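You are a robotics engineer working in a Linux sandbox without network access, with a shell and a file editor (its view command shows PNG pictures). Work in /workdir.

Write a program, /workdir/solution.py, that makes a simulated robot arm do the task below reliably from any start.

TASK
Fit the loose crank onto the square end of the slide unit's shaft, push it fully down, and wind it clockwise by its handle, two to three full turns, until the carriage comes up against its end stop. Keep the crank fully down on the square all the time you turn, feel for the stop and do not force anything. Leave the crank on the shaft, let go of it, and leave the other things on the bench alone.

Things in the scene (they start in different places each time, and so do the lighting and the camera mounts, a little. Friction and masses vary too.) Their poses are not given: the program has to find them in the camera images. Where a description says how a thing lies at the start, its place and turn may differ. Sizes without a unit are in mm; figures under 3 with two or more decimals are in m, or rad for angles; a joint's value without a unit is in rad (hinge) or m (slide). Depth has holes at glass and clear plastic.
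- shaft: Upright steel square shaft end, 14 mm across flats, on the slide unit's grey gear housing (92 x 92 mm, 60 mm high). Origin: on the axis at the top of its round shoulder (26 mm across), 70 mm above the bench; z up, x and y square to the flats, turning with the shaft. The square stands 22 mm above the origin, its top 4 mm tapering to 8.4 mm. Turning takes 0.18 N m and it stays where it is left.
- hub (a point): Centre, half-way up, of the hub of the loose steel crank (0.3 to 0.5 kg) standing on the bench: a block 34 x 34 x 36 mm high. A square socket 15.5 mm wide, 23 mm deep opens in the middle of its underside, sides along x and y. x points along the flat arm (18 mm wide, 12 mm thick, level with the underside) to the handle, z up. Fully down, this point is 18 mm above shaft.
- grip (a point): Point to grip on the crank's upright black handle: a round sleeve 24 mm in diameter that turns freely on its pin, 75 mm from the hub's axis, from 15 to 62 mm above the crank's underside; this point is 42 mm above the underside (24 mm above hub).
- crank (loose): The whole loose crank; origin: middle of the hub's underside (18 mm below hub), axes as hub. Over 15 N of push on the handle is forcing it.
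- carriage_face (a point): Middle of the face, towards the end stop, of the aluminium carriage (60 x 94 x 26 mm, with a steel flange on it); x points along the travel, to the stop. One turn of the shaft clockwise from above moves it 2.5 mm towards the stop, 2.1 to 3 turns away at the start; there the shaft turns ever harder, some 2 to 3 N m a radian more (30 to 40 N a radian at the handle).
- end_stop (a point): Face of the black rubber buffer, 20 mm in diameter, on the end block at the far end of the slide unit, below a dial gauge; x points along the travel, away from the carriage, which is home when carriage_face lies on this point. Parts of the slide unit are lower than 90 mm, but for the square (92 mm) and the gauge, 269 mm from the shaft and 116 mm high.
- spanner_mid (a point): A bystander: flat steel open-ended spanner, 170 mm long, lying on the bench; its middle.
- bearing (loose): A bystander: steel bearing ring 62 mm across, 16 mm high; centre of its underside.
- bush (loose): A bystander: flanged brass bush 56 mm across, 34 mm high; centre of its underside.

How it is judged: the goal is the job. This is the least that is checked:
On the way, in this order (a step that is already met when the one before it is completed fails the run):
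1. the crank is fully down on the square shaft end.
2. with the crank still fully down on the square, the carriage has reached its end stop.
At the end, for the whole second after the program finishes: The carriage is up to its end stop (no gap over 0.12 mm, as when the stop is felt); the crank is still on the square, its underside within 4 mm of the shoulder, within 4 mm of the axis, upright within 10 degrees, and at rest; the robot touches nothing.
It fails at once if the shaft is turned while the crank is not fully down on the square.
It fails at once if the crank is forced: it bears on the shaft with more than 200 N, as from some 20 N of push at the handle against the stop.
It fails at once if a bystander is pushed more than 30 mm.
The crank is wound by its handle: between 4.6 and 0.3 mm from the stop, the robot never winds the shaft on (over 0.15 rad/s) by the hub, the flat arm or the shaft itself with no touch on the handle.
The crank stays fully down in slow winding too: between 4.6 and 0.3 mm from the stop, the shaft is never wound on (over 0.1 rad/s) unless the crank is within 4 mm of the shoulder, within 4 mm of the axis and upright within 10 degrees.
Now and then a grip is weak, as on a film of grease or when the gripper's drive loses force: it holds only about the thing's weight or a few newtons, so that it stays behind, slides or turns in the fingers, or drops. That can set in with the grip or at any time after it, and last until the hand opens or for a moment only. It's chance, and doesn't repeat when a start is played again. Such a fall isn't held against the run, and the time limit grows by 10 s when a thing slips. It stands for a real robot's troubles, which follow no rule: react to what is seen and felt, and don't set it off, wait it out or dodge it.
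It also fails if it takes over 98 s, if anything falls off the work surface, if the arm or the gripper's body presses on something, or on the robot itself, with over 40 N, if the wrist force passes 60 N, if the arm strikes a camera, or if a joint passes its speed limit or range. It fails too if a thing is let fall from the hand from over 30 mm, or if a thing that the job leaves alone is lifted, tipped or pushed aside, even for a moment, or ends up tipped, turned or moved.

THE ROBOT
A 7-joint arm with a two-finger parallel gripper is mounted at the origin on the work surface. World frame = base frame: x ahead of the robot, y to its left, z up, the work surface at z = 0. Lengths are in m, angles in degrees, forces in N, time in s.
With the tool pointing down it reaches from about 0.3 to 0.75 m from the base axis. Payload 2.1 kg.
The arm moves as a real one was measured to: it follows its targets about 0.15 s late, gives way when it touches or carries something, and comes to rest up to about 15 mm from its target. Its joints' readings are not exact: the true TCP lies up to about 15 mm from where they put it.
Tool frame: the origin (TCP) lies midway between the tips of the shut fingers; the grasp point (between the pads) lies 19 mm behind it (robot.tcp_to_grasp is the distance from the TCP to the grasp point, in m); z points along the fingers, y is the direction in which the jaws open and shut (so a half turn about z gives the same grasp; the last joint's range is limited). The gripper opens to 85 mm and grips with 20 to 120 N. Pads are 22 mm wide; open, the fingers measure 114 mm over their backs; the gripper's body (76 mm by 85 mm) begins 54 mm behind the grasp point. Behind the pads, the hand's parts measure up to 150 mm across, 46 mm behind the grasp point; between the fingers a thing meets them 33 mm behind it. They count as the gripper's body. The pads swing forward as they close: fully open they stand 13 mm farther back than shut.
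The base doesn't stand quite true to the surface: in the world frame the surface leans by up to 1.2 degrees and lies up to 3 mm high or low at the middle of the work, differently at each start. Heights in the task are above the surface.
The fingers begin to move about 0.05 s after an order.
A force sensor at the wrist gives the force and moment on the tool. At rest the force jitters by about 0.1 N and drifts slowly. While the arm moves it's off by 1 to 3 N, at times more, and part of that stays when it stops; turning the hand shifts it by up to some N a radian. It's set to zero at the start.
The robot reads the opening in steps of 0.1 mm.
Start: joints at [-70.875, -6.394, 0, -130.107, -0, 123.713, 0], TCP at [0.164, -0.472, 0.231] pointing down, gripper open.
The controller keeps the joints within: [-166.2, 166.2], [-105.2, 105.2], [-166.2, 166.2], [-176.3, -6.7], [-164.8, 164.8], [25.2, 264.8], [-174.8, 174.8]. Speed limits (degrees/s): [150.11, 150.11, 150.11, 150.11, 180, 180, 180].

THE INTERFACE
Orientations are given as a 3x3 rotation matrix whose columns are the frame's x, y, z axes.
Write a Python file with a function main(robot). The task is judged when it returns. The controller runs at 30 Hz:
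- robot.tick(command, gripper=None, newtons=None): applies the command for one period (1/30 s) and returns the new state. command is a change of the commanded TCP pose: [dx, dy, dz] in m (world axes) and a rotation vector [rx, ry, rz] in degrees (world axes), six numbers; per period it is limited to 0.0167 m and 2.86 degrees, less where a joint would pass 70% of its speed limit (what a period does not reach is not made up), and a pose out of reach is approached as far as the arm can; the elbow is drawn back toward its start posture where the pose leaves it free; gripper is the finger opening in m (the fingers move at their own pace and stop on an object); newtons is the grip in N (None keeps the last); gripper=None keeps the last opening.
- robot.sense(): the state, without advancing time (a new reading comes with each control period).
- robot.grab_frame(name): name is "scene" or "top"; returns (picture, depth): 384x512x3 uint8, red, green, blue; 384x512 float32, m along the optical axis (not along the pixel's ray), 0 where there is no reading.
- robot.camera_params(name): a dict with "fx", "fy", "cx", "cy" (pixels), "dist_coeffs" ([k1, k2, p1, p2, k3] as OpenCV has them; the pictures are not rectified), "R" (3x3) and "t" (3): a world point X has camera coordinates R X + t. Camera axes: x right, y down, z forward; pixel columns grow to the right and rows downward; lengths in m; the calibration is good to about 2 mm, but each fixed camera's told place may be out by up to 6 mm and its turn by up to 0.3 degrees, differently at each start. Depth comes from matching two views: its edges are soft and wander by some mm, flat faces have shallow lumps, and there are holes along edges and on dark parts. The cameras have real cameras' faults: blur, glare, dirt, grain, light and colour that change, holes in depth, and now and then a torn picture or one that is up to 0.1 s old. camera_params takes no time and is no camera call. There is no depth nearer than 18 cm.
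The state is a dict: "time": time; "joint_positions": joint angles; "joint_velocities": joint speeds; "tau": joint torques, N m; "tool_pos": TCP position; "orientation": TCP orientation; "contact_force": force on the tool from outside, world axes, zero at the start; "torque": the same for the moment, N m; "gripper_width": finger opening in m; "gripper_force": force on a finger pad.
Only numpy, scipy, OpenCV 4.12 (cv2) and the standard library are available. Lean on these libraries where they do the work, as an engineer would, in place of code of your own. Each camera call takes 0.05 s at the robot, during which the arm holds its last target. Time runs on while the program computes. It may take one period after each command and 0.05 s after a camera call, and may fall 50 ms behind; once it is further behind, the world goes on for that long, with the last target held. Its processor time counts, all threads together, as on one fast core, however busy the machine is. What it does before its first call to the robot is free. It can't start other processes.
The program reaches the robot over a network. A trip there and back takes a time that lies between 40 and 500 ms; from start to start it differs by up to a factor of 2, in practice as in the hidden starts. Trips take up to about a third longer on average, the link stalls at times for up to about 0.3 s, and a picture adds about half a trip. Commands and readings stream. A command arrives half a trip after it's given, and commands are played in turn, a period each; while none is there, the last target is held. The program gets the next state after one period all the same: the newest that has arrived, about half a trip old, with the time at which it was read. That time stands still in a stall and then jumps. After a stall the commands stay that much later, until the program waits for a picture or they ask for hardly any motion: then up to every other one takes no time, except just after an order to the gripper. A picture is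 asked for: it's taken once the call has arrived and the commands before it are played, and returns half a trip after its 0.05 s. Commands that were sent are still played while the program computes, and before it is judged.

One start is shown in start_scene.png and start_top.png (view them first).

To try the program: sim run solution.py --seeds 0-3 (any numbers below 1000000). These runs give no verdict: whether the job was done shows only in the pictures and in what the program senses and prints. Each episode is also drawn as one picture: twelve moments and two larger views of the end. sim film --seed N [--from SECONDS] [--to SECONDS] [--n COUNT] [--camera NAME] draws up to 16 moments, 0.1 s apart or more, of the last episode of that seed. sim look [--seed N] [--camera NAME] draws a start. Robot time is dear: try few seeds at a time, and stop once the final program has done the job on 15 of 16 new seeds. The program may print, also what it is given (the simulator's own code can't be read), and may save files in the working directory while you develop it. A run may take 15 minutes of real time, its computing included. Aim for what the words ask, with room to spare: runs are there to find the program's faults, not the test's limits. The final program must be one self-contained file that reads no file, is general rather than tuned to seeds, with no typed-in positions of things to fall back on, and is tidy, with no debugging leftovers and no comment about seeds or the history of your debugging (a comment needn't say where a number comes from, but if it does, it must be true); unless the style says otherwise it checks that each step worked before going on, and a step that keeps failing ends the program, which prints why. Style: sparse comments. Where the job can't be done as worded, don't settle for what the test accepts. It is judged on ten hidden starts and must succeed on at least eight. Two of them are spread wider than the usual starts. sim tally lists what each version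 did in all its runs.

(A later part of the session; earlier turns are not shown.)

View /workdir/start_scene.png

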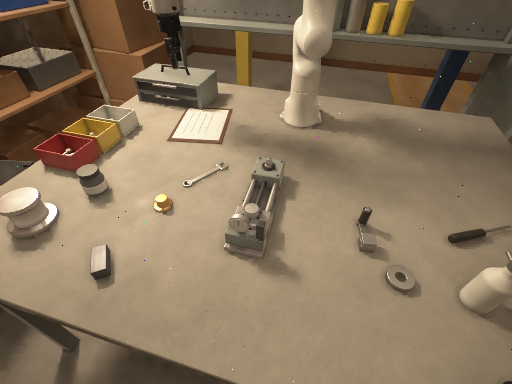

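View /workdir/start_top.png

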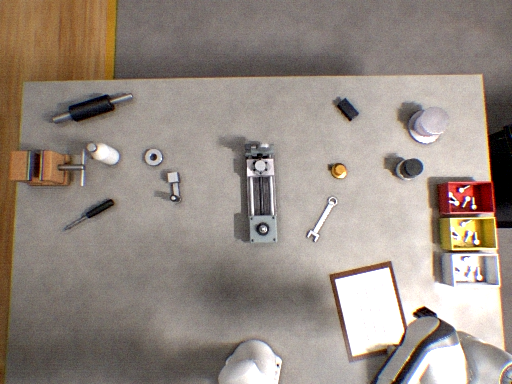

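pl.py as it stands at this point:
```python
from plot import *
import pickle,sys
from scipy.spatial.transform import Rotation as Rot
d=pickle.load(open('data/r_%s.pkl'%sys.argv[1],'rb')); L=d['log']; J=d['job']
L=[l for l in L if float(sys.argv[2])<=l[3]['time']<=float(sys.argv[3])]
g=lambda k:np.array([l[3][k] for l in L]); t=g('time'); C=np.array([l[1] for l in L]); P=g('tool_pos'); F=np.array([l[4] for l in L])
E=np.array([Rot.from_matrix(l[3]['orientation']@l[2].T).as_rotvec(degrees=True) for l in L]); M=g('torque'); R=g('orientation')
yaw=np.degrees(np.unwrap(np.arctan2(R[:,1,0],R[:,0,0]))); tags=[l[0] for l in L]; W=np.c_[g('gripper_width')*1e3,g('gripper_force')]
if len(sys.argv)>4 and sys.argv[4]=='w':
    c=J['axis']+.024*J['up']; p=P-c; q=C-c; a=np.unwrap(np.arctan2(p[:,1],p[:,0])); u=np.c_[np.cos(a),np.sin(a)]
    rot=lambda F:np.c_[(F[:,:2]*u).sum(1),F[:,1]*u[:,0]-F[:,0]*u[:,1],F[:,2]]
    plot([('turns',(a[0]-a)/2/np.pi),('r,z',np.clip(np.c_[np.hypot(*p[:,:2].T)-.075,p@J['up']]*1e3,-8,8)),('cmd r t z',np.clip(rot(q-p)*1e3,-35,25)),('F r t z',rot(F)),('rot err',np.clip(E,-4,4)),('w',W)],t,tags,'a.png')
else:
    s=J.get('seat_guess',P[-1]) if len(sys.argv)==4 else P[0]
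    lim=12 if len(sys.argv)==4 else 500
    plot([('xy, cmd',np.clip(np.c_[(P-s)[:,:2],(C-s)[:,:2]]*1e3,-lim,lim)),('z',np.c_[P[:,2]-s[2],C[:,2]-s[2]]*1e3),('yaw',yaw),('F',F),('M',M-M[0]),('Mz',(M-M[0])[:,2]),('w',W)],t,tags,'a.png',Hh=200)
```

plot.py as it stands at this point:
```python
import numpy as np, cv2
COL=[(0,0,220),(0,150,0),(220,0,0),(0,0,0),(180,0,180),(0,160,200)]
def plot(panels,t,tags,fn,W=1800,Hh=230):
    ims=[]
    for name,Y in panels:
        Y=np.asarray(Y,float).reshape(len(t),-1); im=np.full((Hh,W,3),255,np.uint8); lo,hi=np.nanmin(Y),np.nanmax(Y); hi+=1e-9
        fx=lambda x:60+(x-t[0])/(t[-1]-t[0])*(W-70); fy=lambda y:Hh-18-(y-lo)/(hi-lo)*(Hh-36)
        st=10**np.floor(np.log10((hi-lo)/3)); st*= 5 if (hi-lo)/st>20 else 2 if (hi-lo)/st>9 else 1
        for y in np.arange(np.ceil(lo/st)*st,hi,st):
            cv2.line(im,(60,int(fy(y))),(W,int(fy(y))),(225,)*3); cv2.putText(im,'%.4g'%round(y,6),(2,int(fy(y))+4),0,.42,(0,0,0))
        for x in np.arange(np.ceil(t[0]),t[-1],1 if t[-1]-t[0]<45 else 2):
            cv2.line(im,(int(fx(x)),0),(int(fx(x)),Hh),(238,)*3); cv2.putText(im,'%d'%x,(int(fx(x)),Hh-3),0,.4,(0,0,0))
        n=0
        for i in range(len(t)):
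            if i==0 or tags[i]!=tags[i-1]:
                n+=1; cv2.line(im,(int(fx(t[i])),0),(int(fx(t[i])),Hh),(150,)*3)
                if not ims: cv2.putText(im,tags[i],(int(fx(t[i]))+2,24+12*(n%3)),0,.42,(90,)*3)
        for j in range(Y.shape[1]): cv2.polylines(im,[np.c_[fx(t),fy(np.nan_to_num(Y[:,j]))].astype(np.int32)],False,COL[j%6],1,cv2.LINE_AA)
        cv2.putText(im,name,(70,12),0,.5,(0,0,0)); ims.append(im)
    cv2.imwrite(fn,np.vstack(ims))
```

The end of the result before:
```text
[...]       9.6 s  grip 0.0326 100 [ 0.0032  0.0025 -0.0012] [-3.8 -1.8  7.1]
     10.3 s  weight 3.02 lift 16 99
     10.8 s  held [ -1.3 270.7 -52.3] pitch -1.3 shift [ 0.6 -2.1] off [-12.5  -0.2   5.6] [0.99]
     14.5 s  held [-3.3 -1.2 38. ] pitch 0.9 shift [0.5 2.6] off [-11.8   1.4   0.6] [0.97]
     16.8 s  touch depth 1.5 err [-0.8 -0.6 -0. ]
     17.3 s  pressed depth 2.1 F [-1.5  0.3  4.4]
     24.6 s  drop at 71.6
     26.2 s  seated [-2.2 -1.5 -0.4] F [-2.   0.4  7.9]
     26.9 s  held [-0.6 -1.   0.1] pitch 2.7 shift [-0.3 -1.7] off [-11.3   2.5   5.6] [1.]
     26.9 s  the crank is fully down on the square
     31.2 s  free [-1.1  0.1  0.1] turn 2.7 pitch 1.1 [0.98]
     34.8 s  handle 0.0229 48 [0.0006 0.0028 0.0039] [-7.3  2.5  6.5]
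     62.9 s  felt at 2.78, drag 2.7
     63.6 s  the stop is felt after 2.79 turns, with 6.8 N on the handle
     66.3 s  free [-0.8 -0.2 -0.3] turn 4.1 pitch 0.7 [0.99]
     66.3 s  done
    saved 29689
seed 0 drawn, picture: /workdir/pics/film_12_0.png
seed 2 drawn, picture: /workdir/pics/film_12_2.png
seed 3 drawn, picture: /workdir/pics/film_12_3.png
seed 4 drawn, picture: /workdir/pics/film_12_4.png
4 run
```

```bash
cd /workdir; python3 pl.py 29689 14 28; cp a.png b.png; python3 pl.py 41400 14 28; cp a.png c.png; python3 pl.py 32485 40 60 w; cp a.png d.png; python3 pl.py 29689 30 66 w
```

View /workdir/b.png

View /workdir/c.png

View /workdir/d.png

View /workdir/a.png

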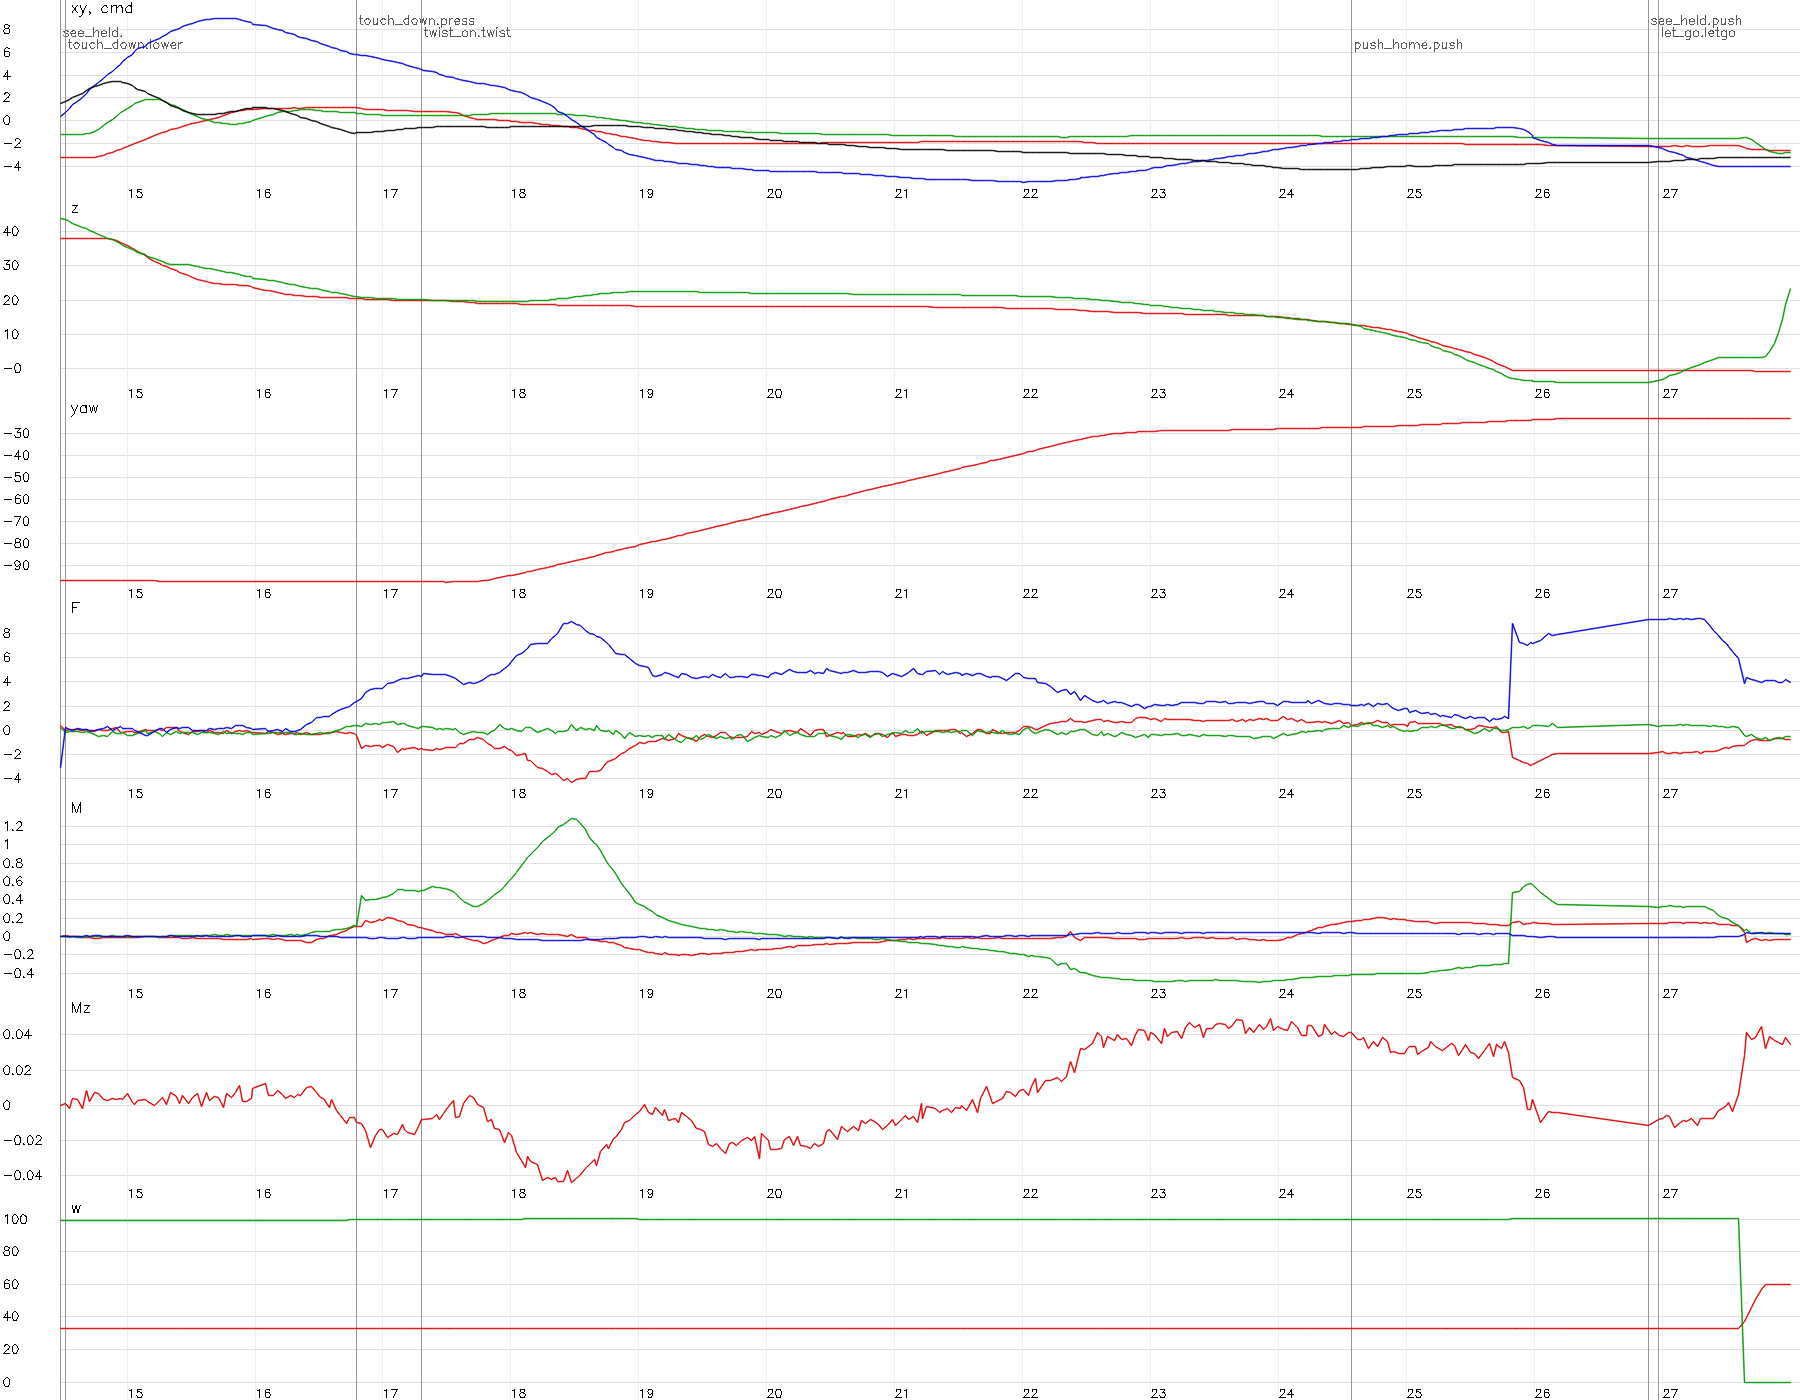

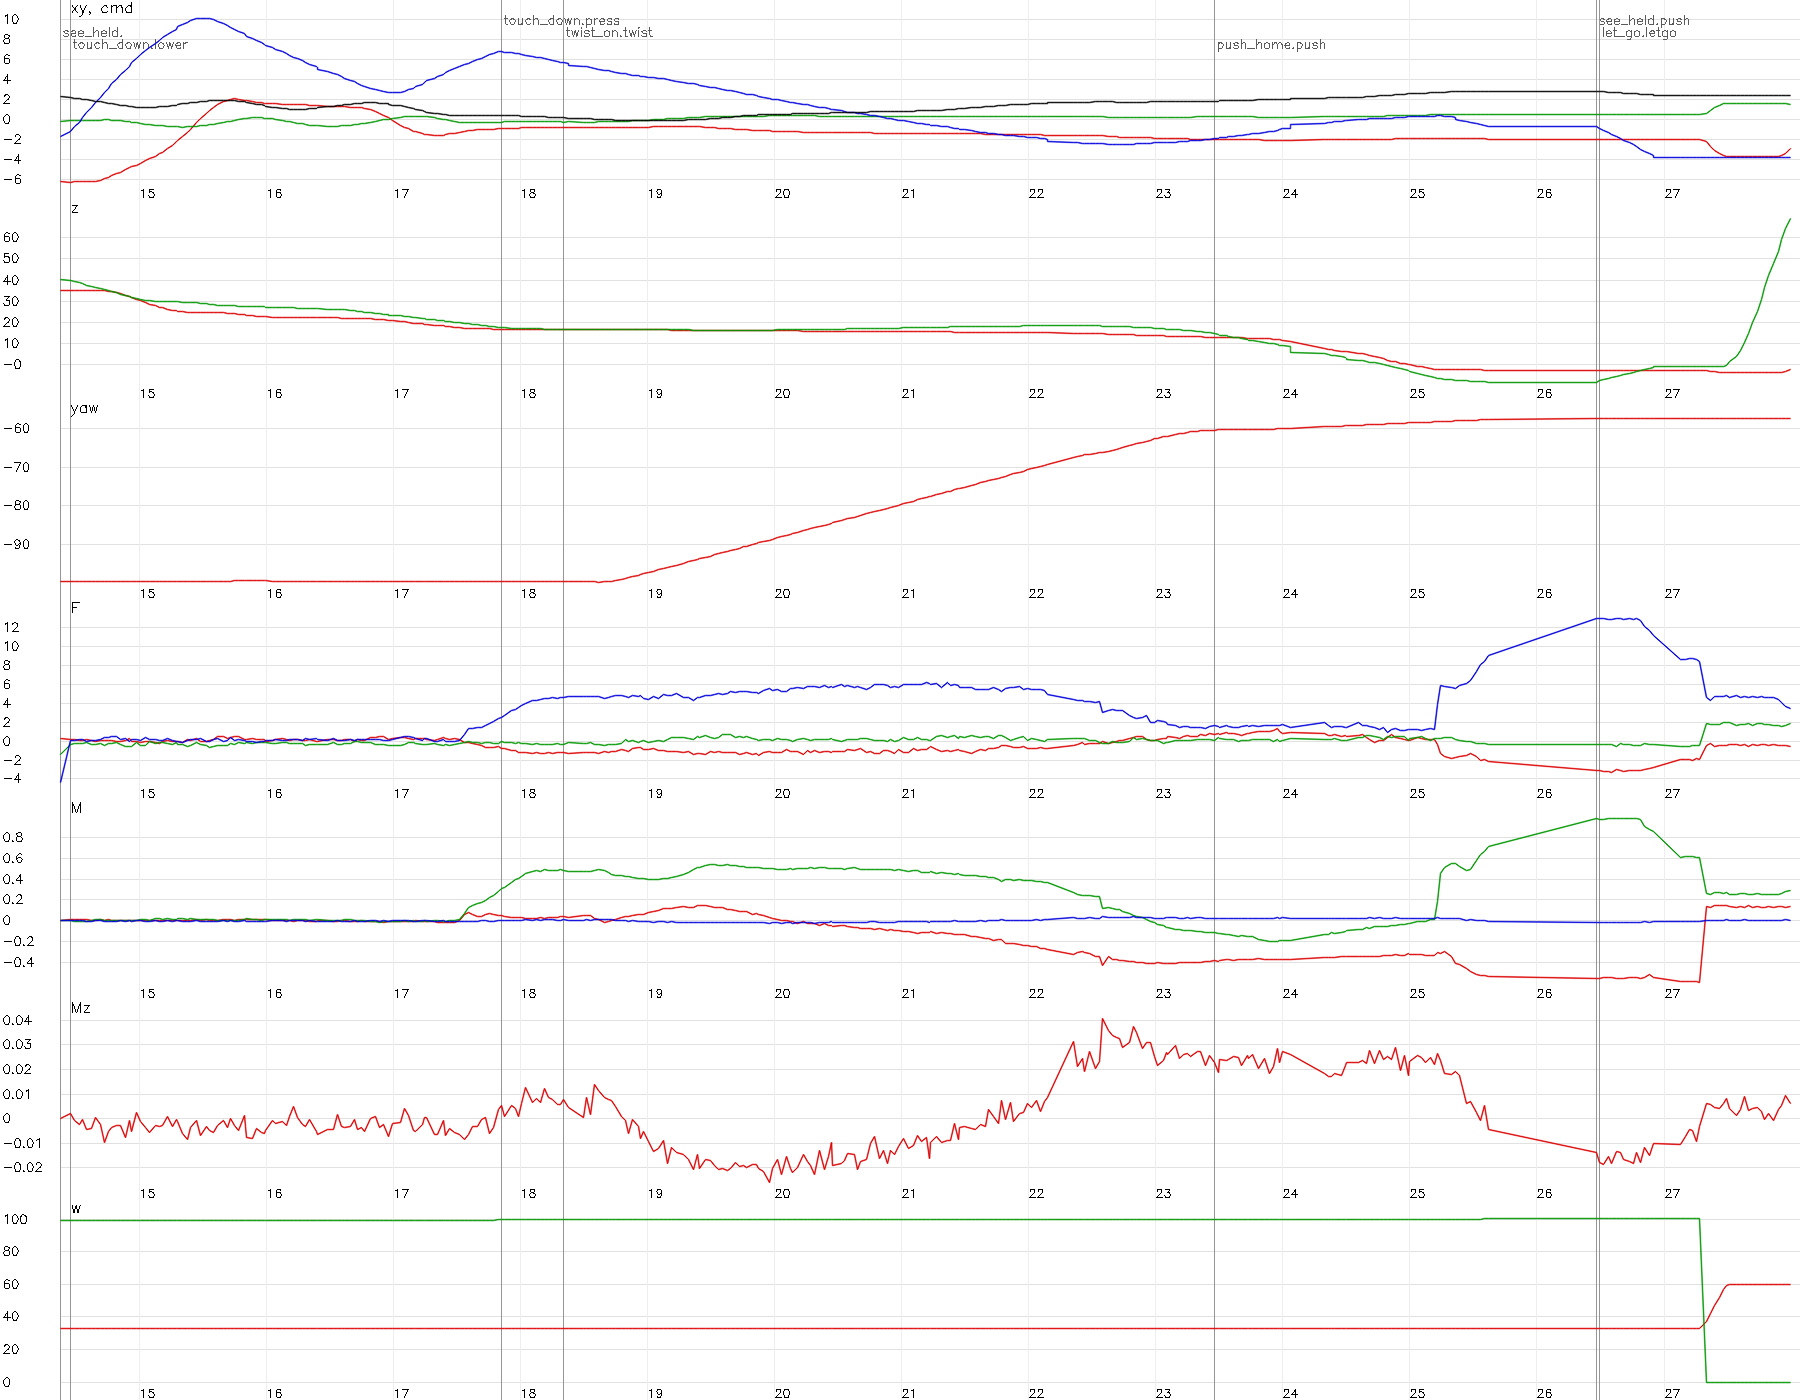

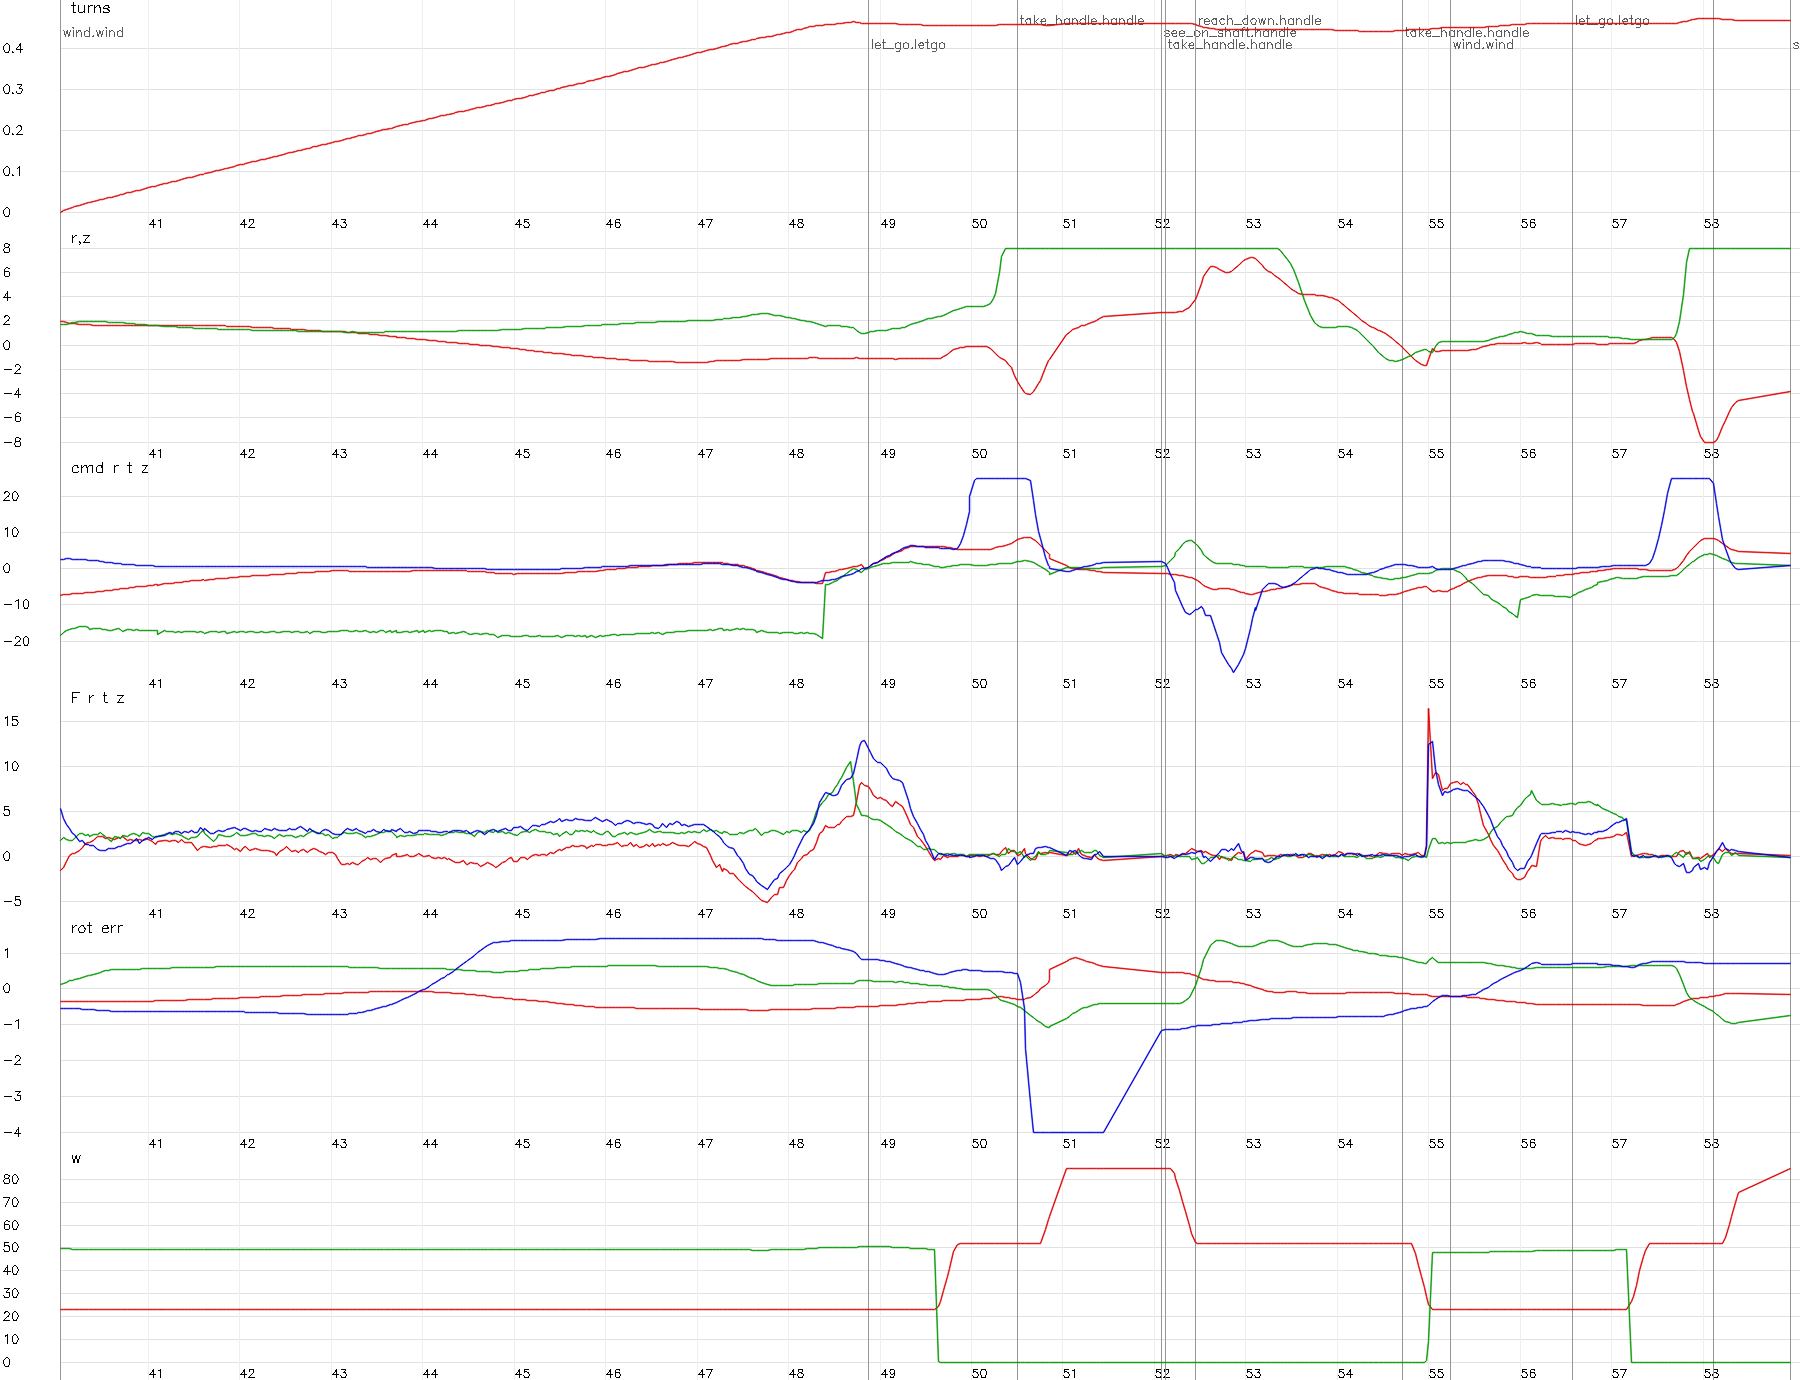

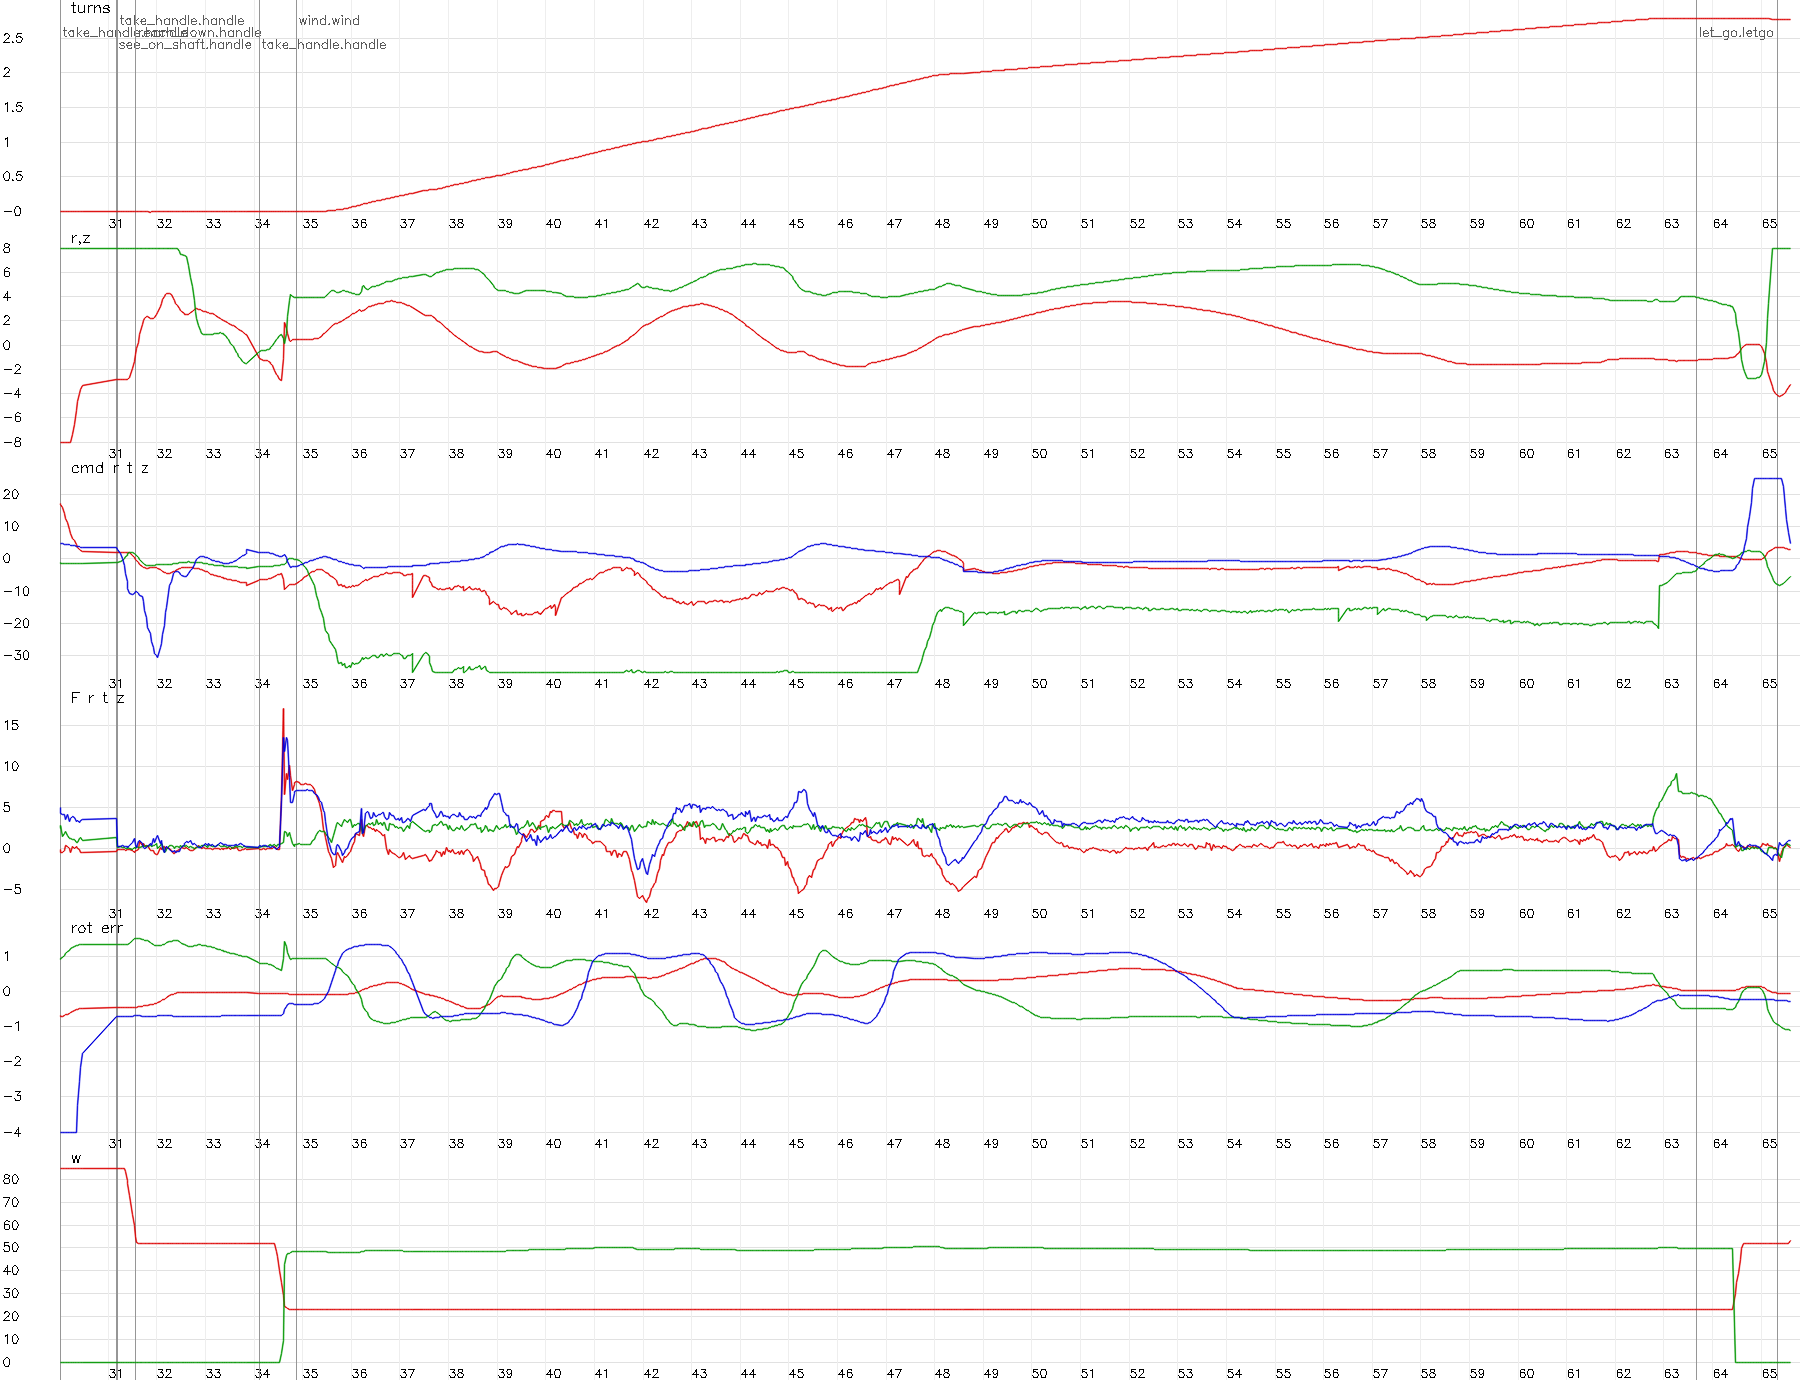

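```bash
cd /workdir; cat > t9.py <<'E'
import pickle,numpy as np
from plot import *
from scipy.spatial.transform import Rotation as Rot
from scipy.ndimage import gaussian_filter1d as gf, minimum_filter1d as mn, maximum_filter1d as mx
np.set_printoptions(precision=2,suppress=True,linewidth=200)
for name in ['41400','53670','32485','29689']:
    d=pickle.load(open(f'data/r_{name}.pkl','rb')); L=[l for l in d['log'] if l[0].startswith('wind.')][40:]; L=L[:np.argmax(np.r_[np.diff([l[3]['time'] for l in L]),9]>1)-50]
    g=lambda k:np.array([l[3][k] for l in L]); P=g('tool_pos'); C=np.array([l[1] for l in L]); F=np.array([l[4] for l in L]); QV=gf(g('joint_velocities'),2,axis=0)
    E=np.array([Rot.from_matrix(l[2]@l[3]['orientation'].T).as_rotvec(degrees=True) for l in L])
    B=Rot.from_rotvec(np.arctan2(P[:,1],P[:,0])[:,None]*[0,0,1]).inv()
    V=B.apply(np.gradient(gf(P,3,axis=0),axis=0)*30); e=B.apply(C-P)*1e3; Fb=B.apply(gf(F,1.5,axis=0)); Eb=B.apply(E)
    s=np.sign(V[:,:2]); k=(abs(V[:,0])>.45*np.linalg.norm(V,axis=1))&(abs(V[:,1])>.2*np.linalg.norm(V,axis=1))
    Acc=B.apply(np.gradient(np.gradient(gf(P,4,axis=0),axis=0),axis=0)*900)
    A=np.c_[s,np.ones(len(P)),V[:,:2]*100,Acc[:,:2]*10]
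    # compliance taken as 1 mm/N
    Y=np.c_[e+Fb*.9,Eb]
    print(name,'axis',d['job']['axis']); print(np.linalg.lstsq(A[k],Y[k],rcond=None)[0][:5])
pan=[]
for name in ['41400','53670','32485','29689']:
    d=pickle.load(open(f'data/r_{name}.pkl','rb')); L=[l for l in d['log'] if l[3]['gripper_width']>.045]
    g=lambda k:np.array([l[3][k] for l in L]); R=g('orientation'); yaw=np.unwrap(np.arctan2(R[:,1,0],R[:,0,0])); yaw-=yaw[0]
    Y=np.c_[g('contact_force'),g('torque')]; print(name,'yaw range',yaw.min(),yaw.max())
    for nm,A in (('lin',np.c_[yaw]),('trig',np.c_[np.sin(yaw),1-np.cos(yaw)])):
        c=np.linalg.lstsq(A,Y,rcond=None)[0]; print(nm,c.ravel(),'res',gf(Y-A@c,8,axis=0).std(0)*[1,1,1,10,10,10])
    A=(R-R[0])[:,:,:2].reshape(-1,2); b=np.linalg.lstsq(A,Y[:,:3].ravel(),rcond=None)[0]; print('rot',gf(Y[:,:3]-(A@b).reshape(-1,3),8,axis=0).std(0))
E
python3 t9.py
```

```text
41400 axis [ 0.51 -0.06  0.07]
[[ 4.08  0.36 -1.52  0.08  0.62  0.15]
 [-1.05  1.9   0.8   0.15 -0.07 -0.29]
 [-2.59 -0.55  2.41 -0.09  0.05 -0.28]
 [ 3.55 -0.73  0.04 -0.07  0.06 -0.1 ]
 [ 0.94  3.41 -0.44 -0.05 -0.02 -0.12]]
53670 axis [0.52 0.02 0.07]
[[ 4.2  -0.2  -0.64 -0.24  0.56  0.11]
 [-0.75  3.36  0.2   0.04 -0.08 -0.2 ]
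 [-2.61  0.25  2.1  -0.11  0.18 -0.09]
 [ 3.91 -0.71 -0.38 -0.    0.02 -0.07]
 [ 0.87  3.22 -0.18 -0.02  0.01 -0.17]]
32485 axis [0.44 0.05 0.07]
[[ 6.9  -3.47 -1.31 -0.24  0.34  0.4 ]
 [-0.54  3.45  0.33 -0.1   0.08 -0.26]
 [-1.12 -1.03  2.22  0.09 -0.04 -0.16]
 [ 2.46  0.44  0.18  0.05  0.07 -0.23]
 [ 0.95  2.62 -0.11  0.06 -0.08 -0.19]]
29689 axis [ 0.56 -0.03  0.07]
[[ 4.52  0.56 -0.82 -0.15  0.55 -0.04]
 [-1.69  2.31  0.71 -0.04 -0.07 -0.36]
 [-2.47 -0.37  2.97 -0.14  0.01 -0.16]
 [ 3.92 -0.91 -0.16 -0.02  0.04 -0.11]
 [ 1.5   3.72 -0.38 -0.04 -0.   -0.09]]
41400 yaw range -6.82587677314217e-06 1.7963746255252824
lin [-5.07 -4.    0.16 -0.14  0.2   0.06] res [0.45 0.58 0.21 0.37 0.25 0.04]
trig [-7.68  1.25  0.04  0.1   0.22  0.02 -1.08 -7.1   0.21 -0.3   0.12  0.08] res [0.15 0.23 0.21 0.29 0.21 0.02]
rot [0.15 0.23 0.23]
53670 yaw range -0.13826581669985982 1.452406177806326
lin [-0.35  1.55  0.03 -0.    0.04 -0.  ] res [0.19 0.22 0.23 0.24 0.14 0.02]
trig [ 0.75  1.07 -0.16  0.02  0.07 -0.01 -1.54  1.36  0.26 -0.02 -0.03  0.01] res [0.14 0.21 0.23 0.24 0.13 0.02]
rot [0.14 0.22 0.22]
32485 yaw range -0.003352732972793371 2.475669228404105
lin [-1.09 -0.31  0.    0.    0.06  0.  ] res [0.23 0.5  0.21 0.5  0.24 0.03]
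trig [-1.12  1.02 -0.15  0.12  0.08 -0.01 -0.93 -1.06  0.09 -0.07  0.04  0.01] res [0.13 0.28 0.2  0.28 0.19 0.01]
rot [0.13 0.28 0.21]
29689 yaw range -9.309972571536207e-06 2.4051915605823284
lin [ 2.84  0.34 -0.04  0.01 -0.07  0.03] res [0.28 0.97 0.23 0.26 0.2  0.03]
trig [ 2.36 -2.88  0.37  0.03 -0.08  0.02  2.91  1.99 -0.25  0.01 -0.06  0.04] res [0.16 0.21 0.2  0.25 0.18 0.02]
rot [0.18 0.22 0.21]
```

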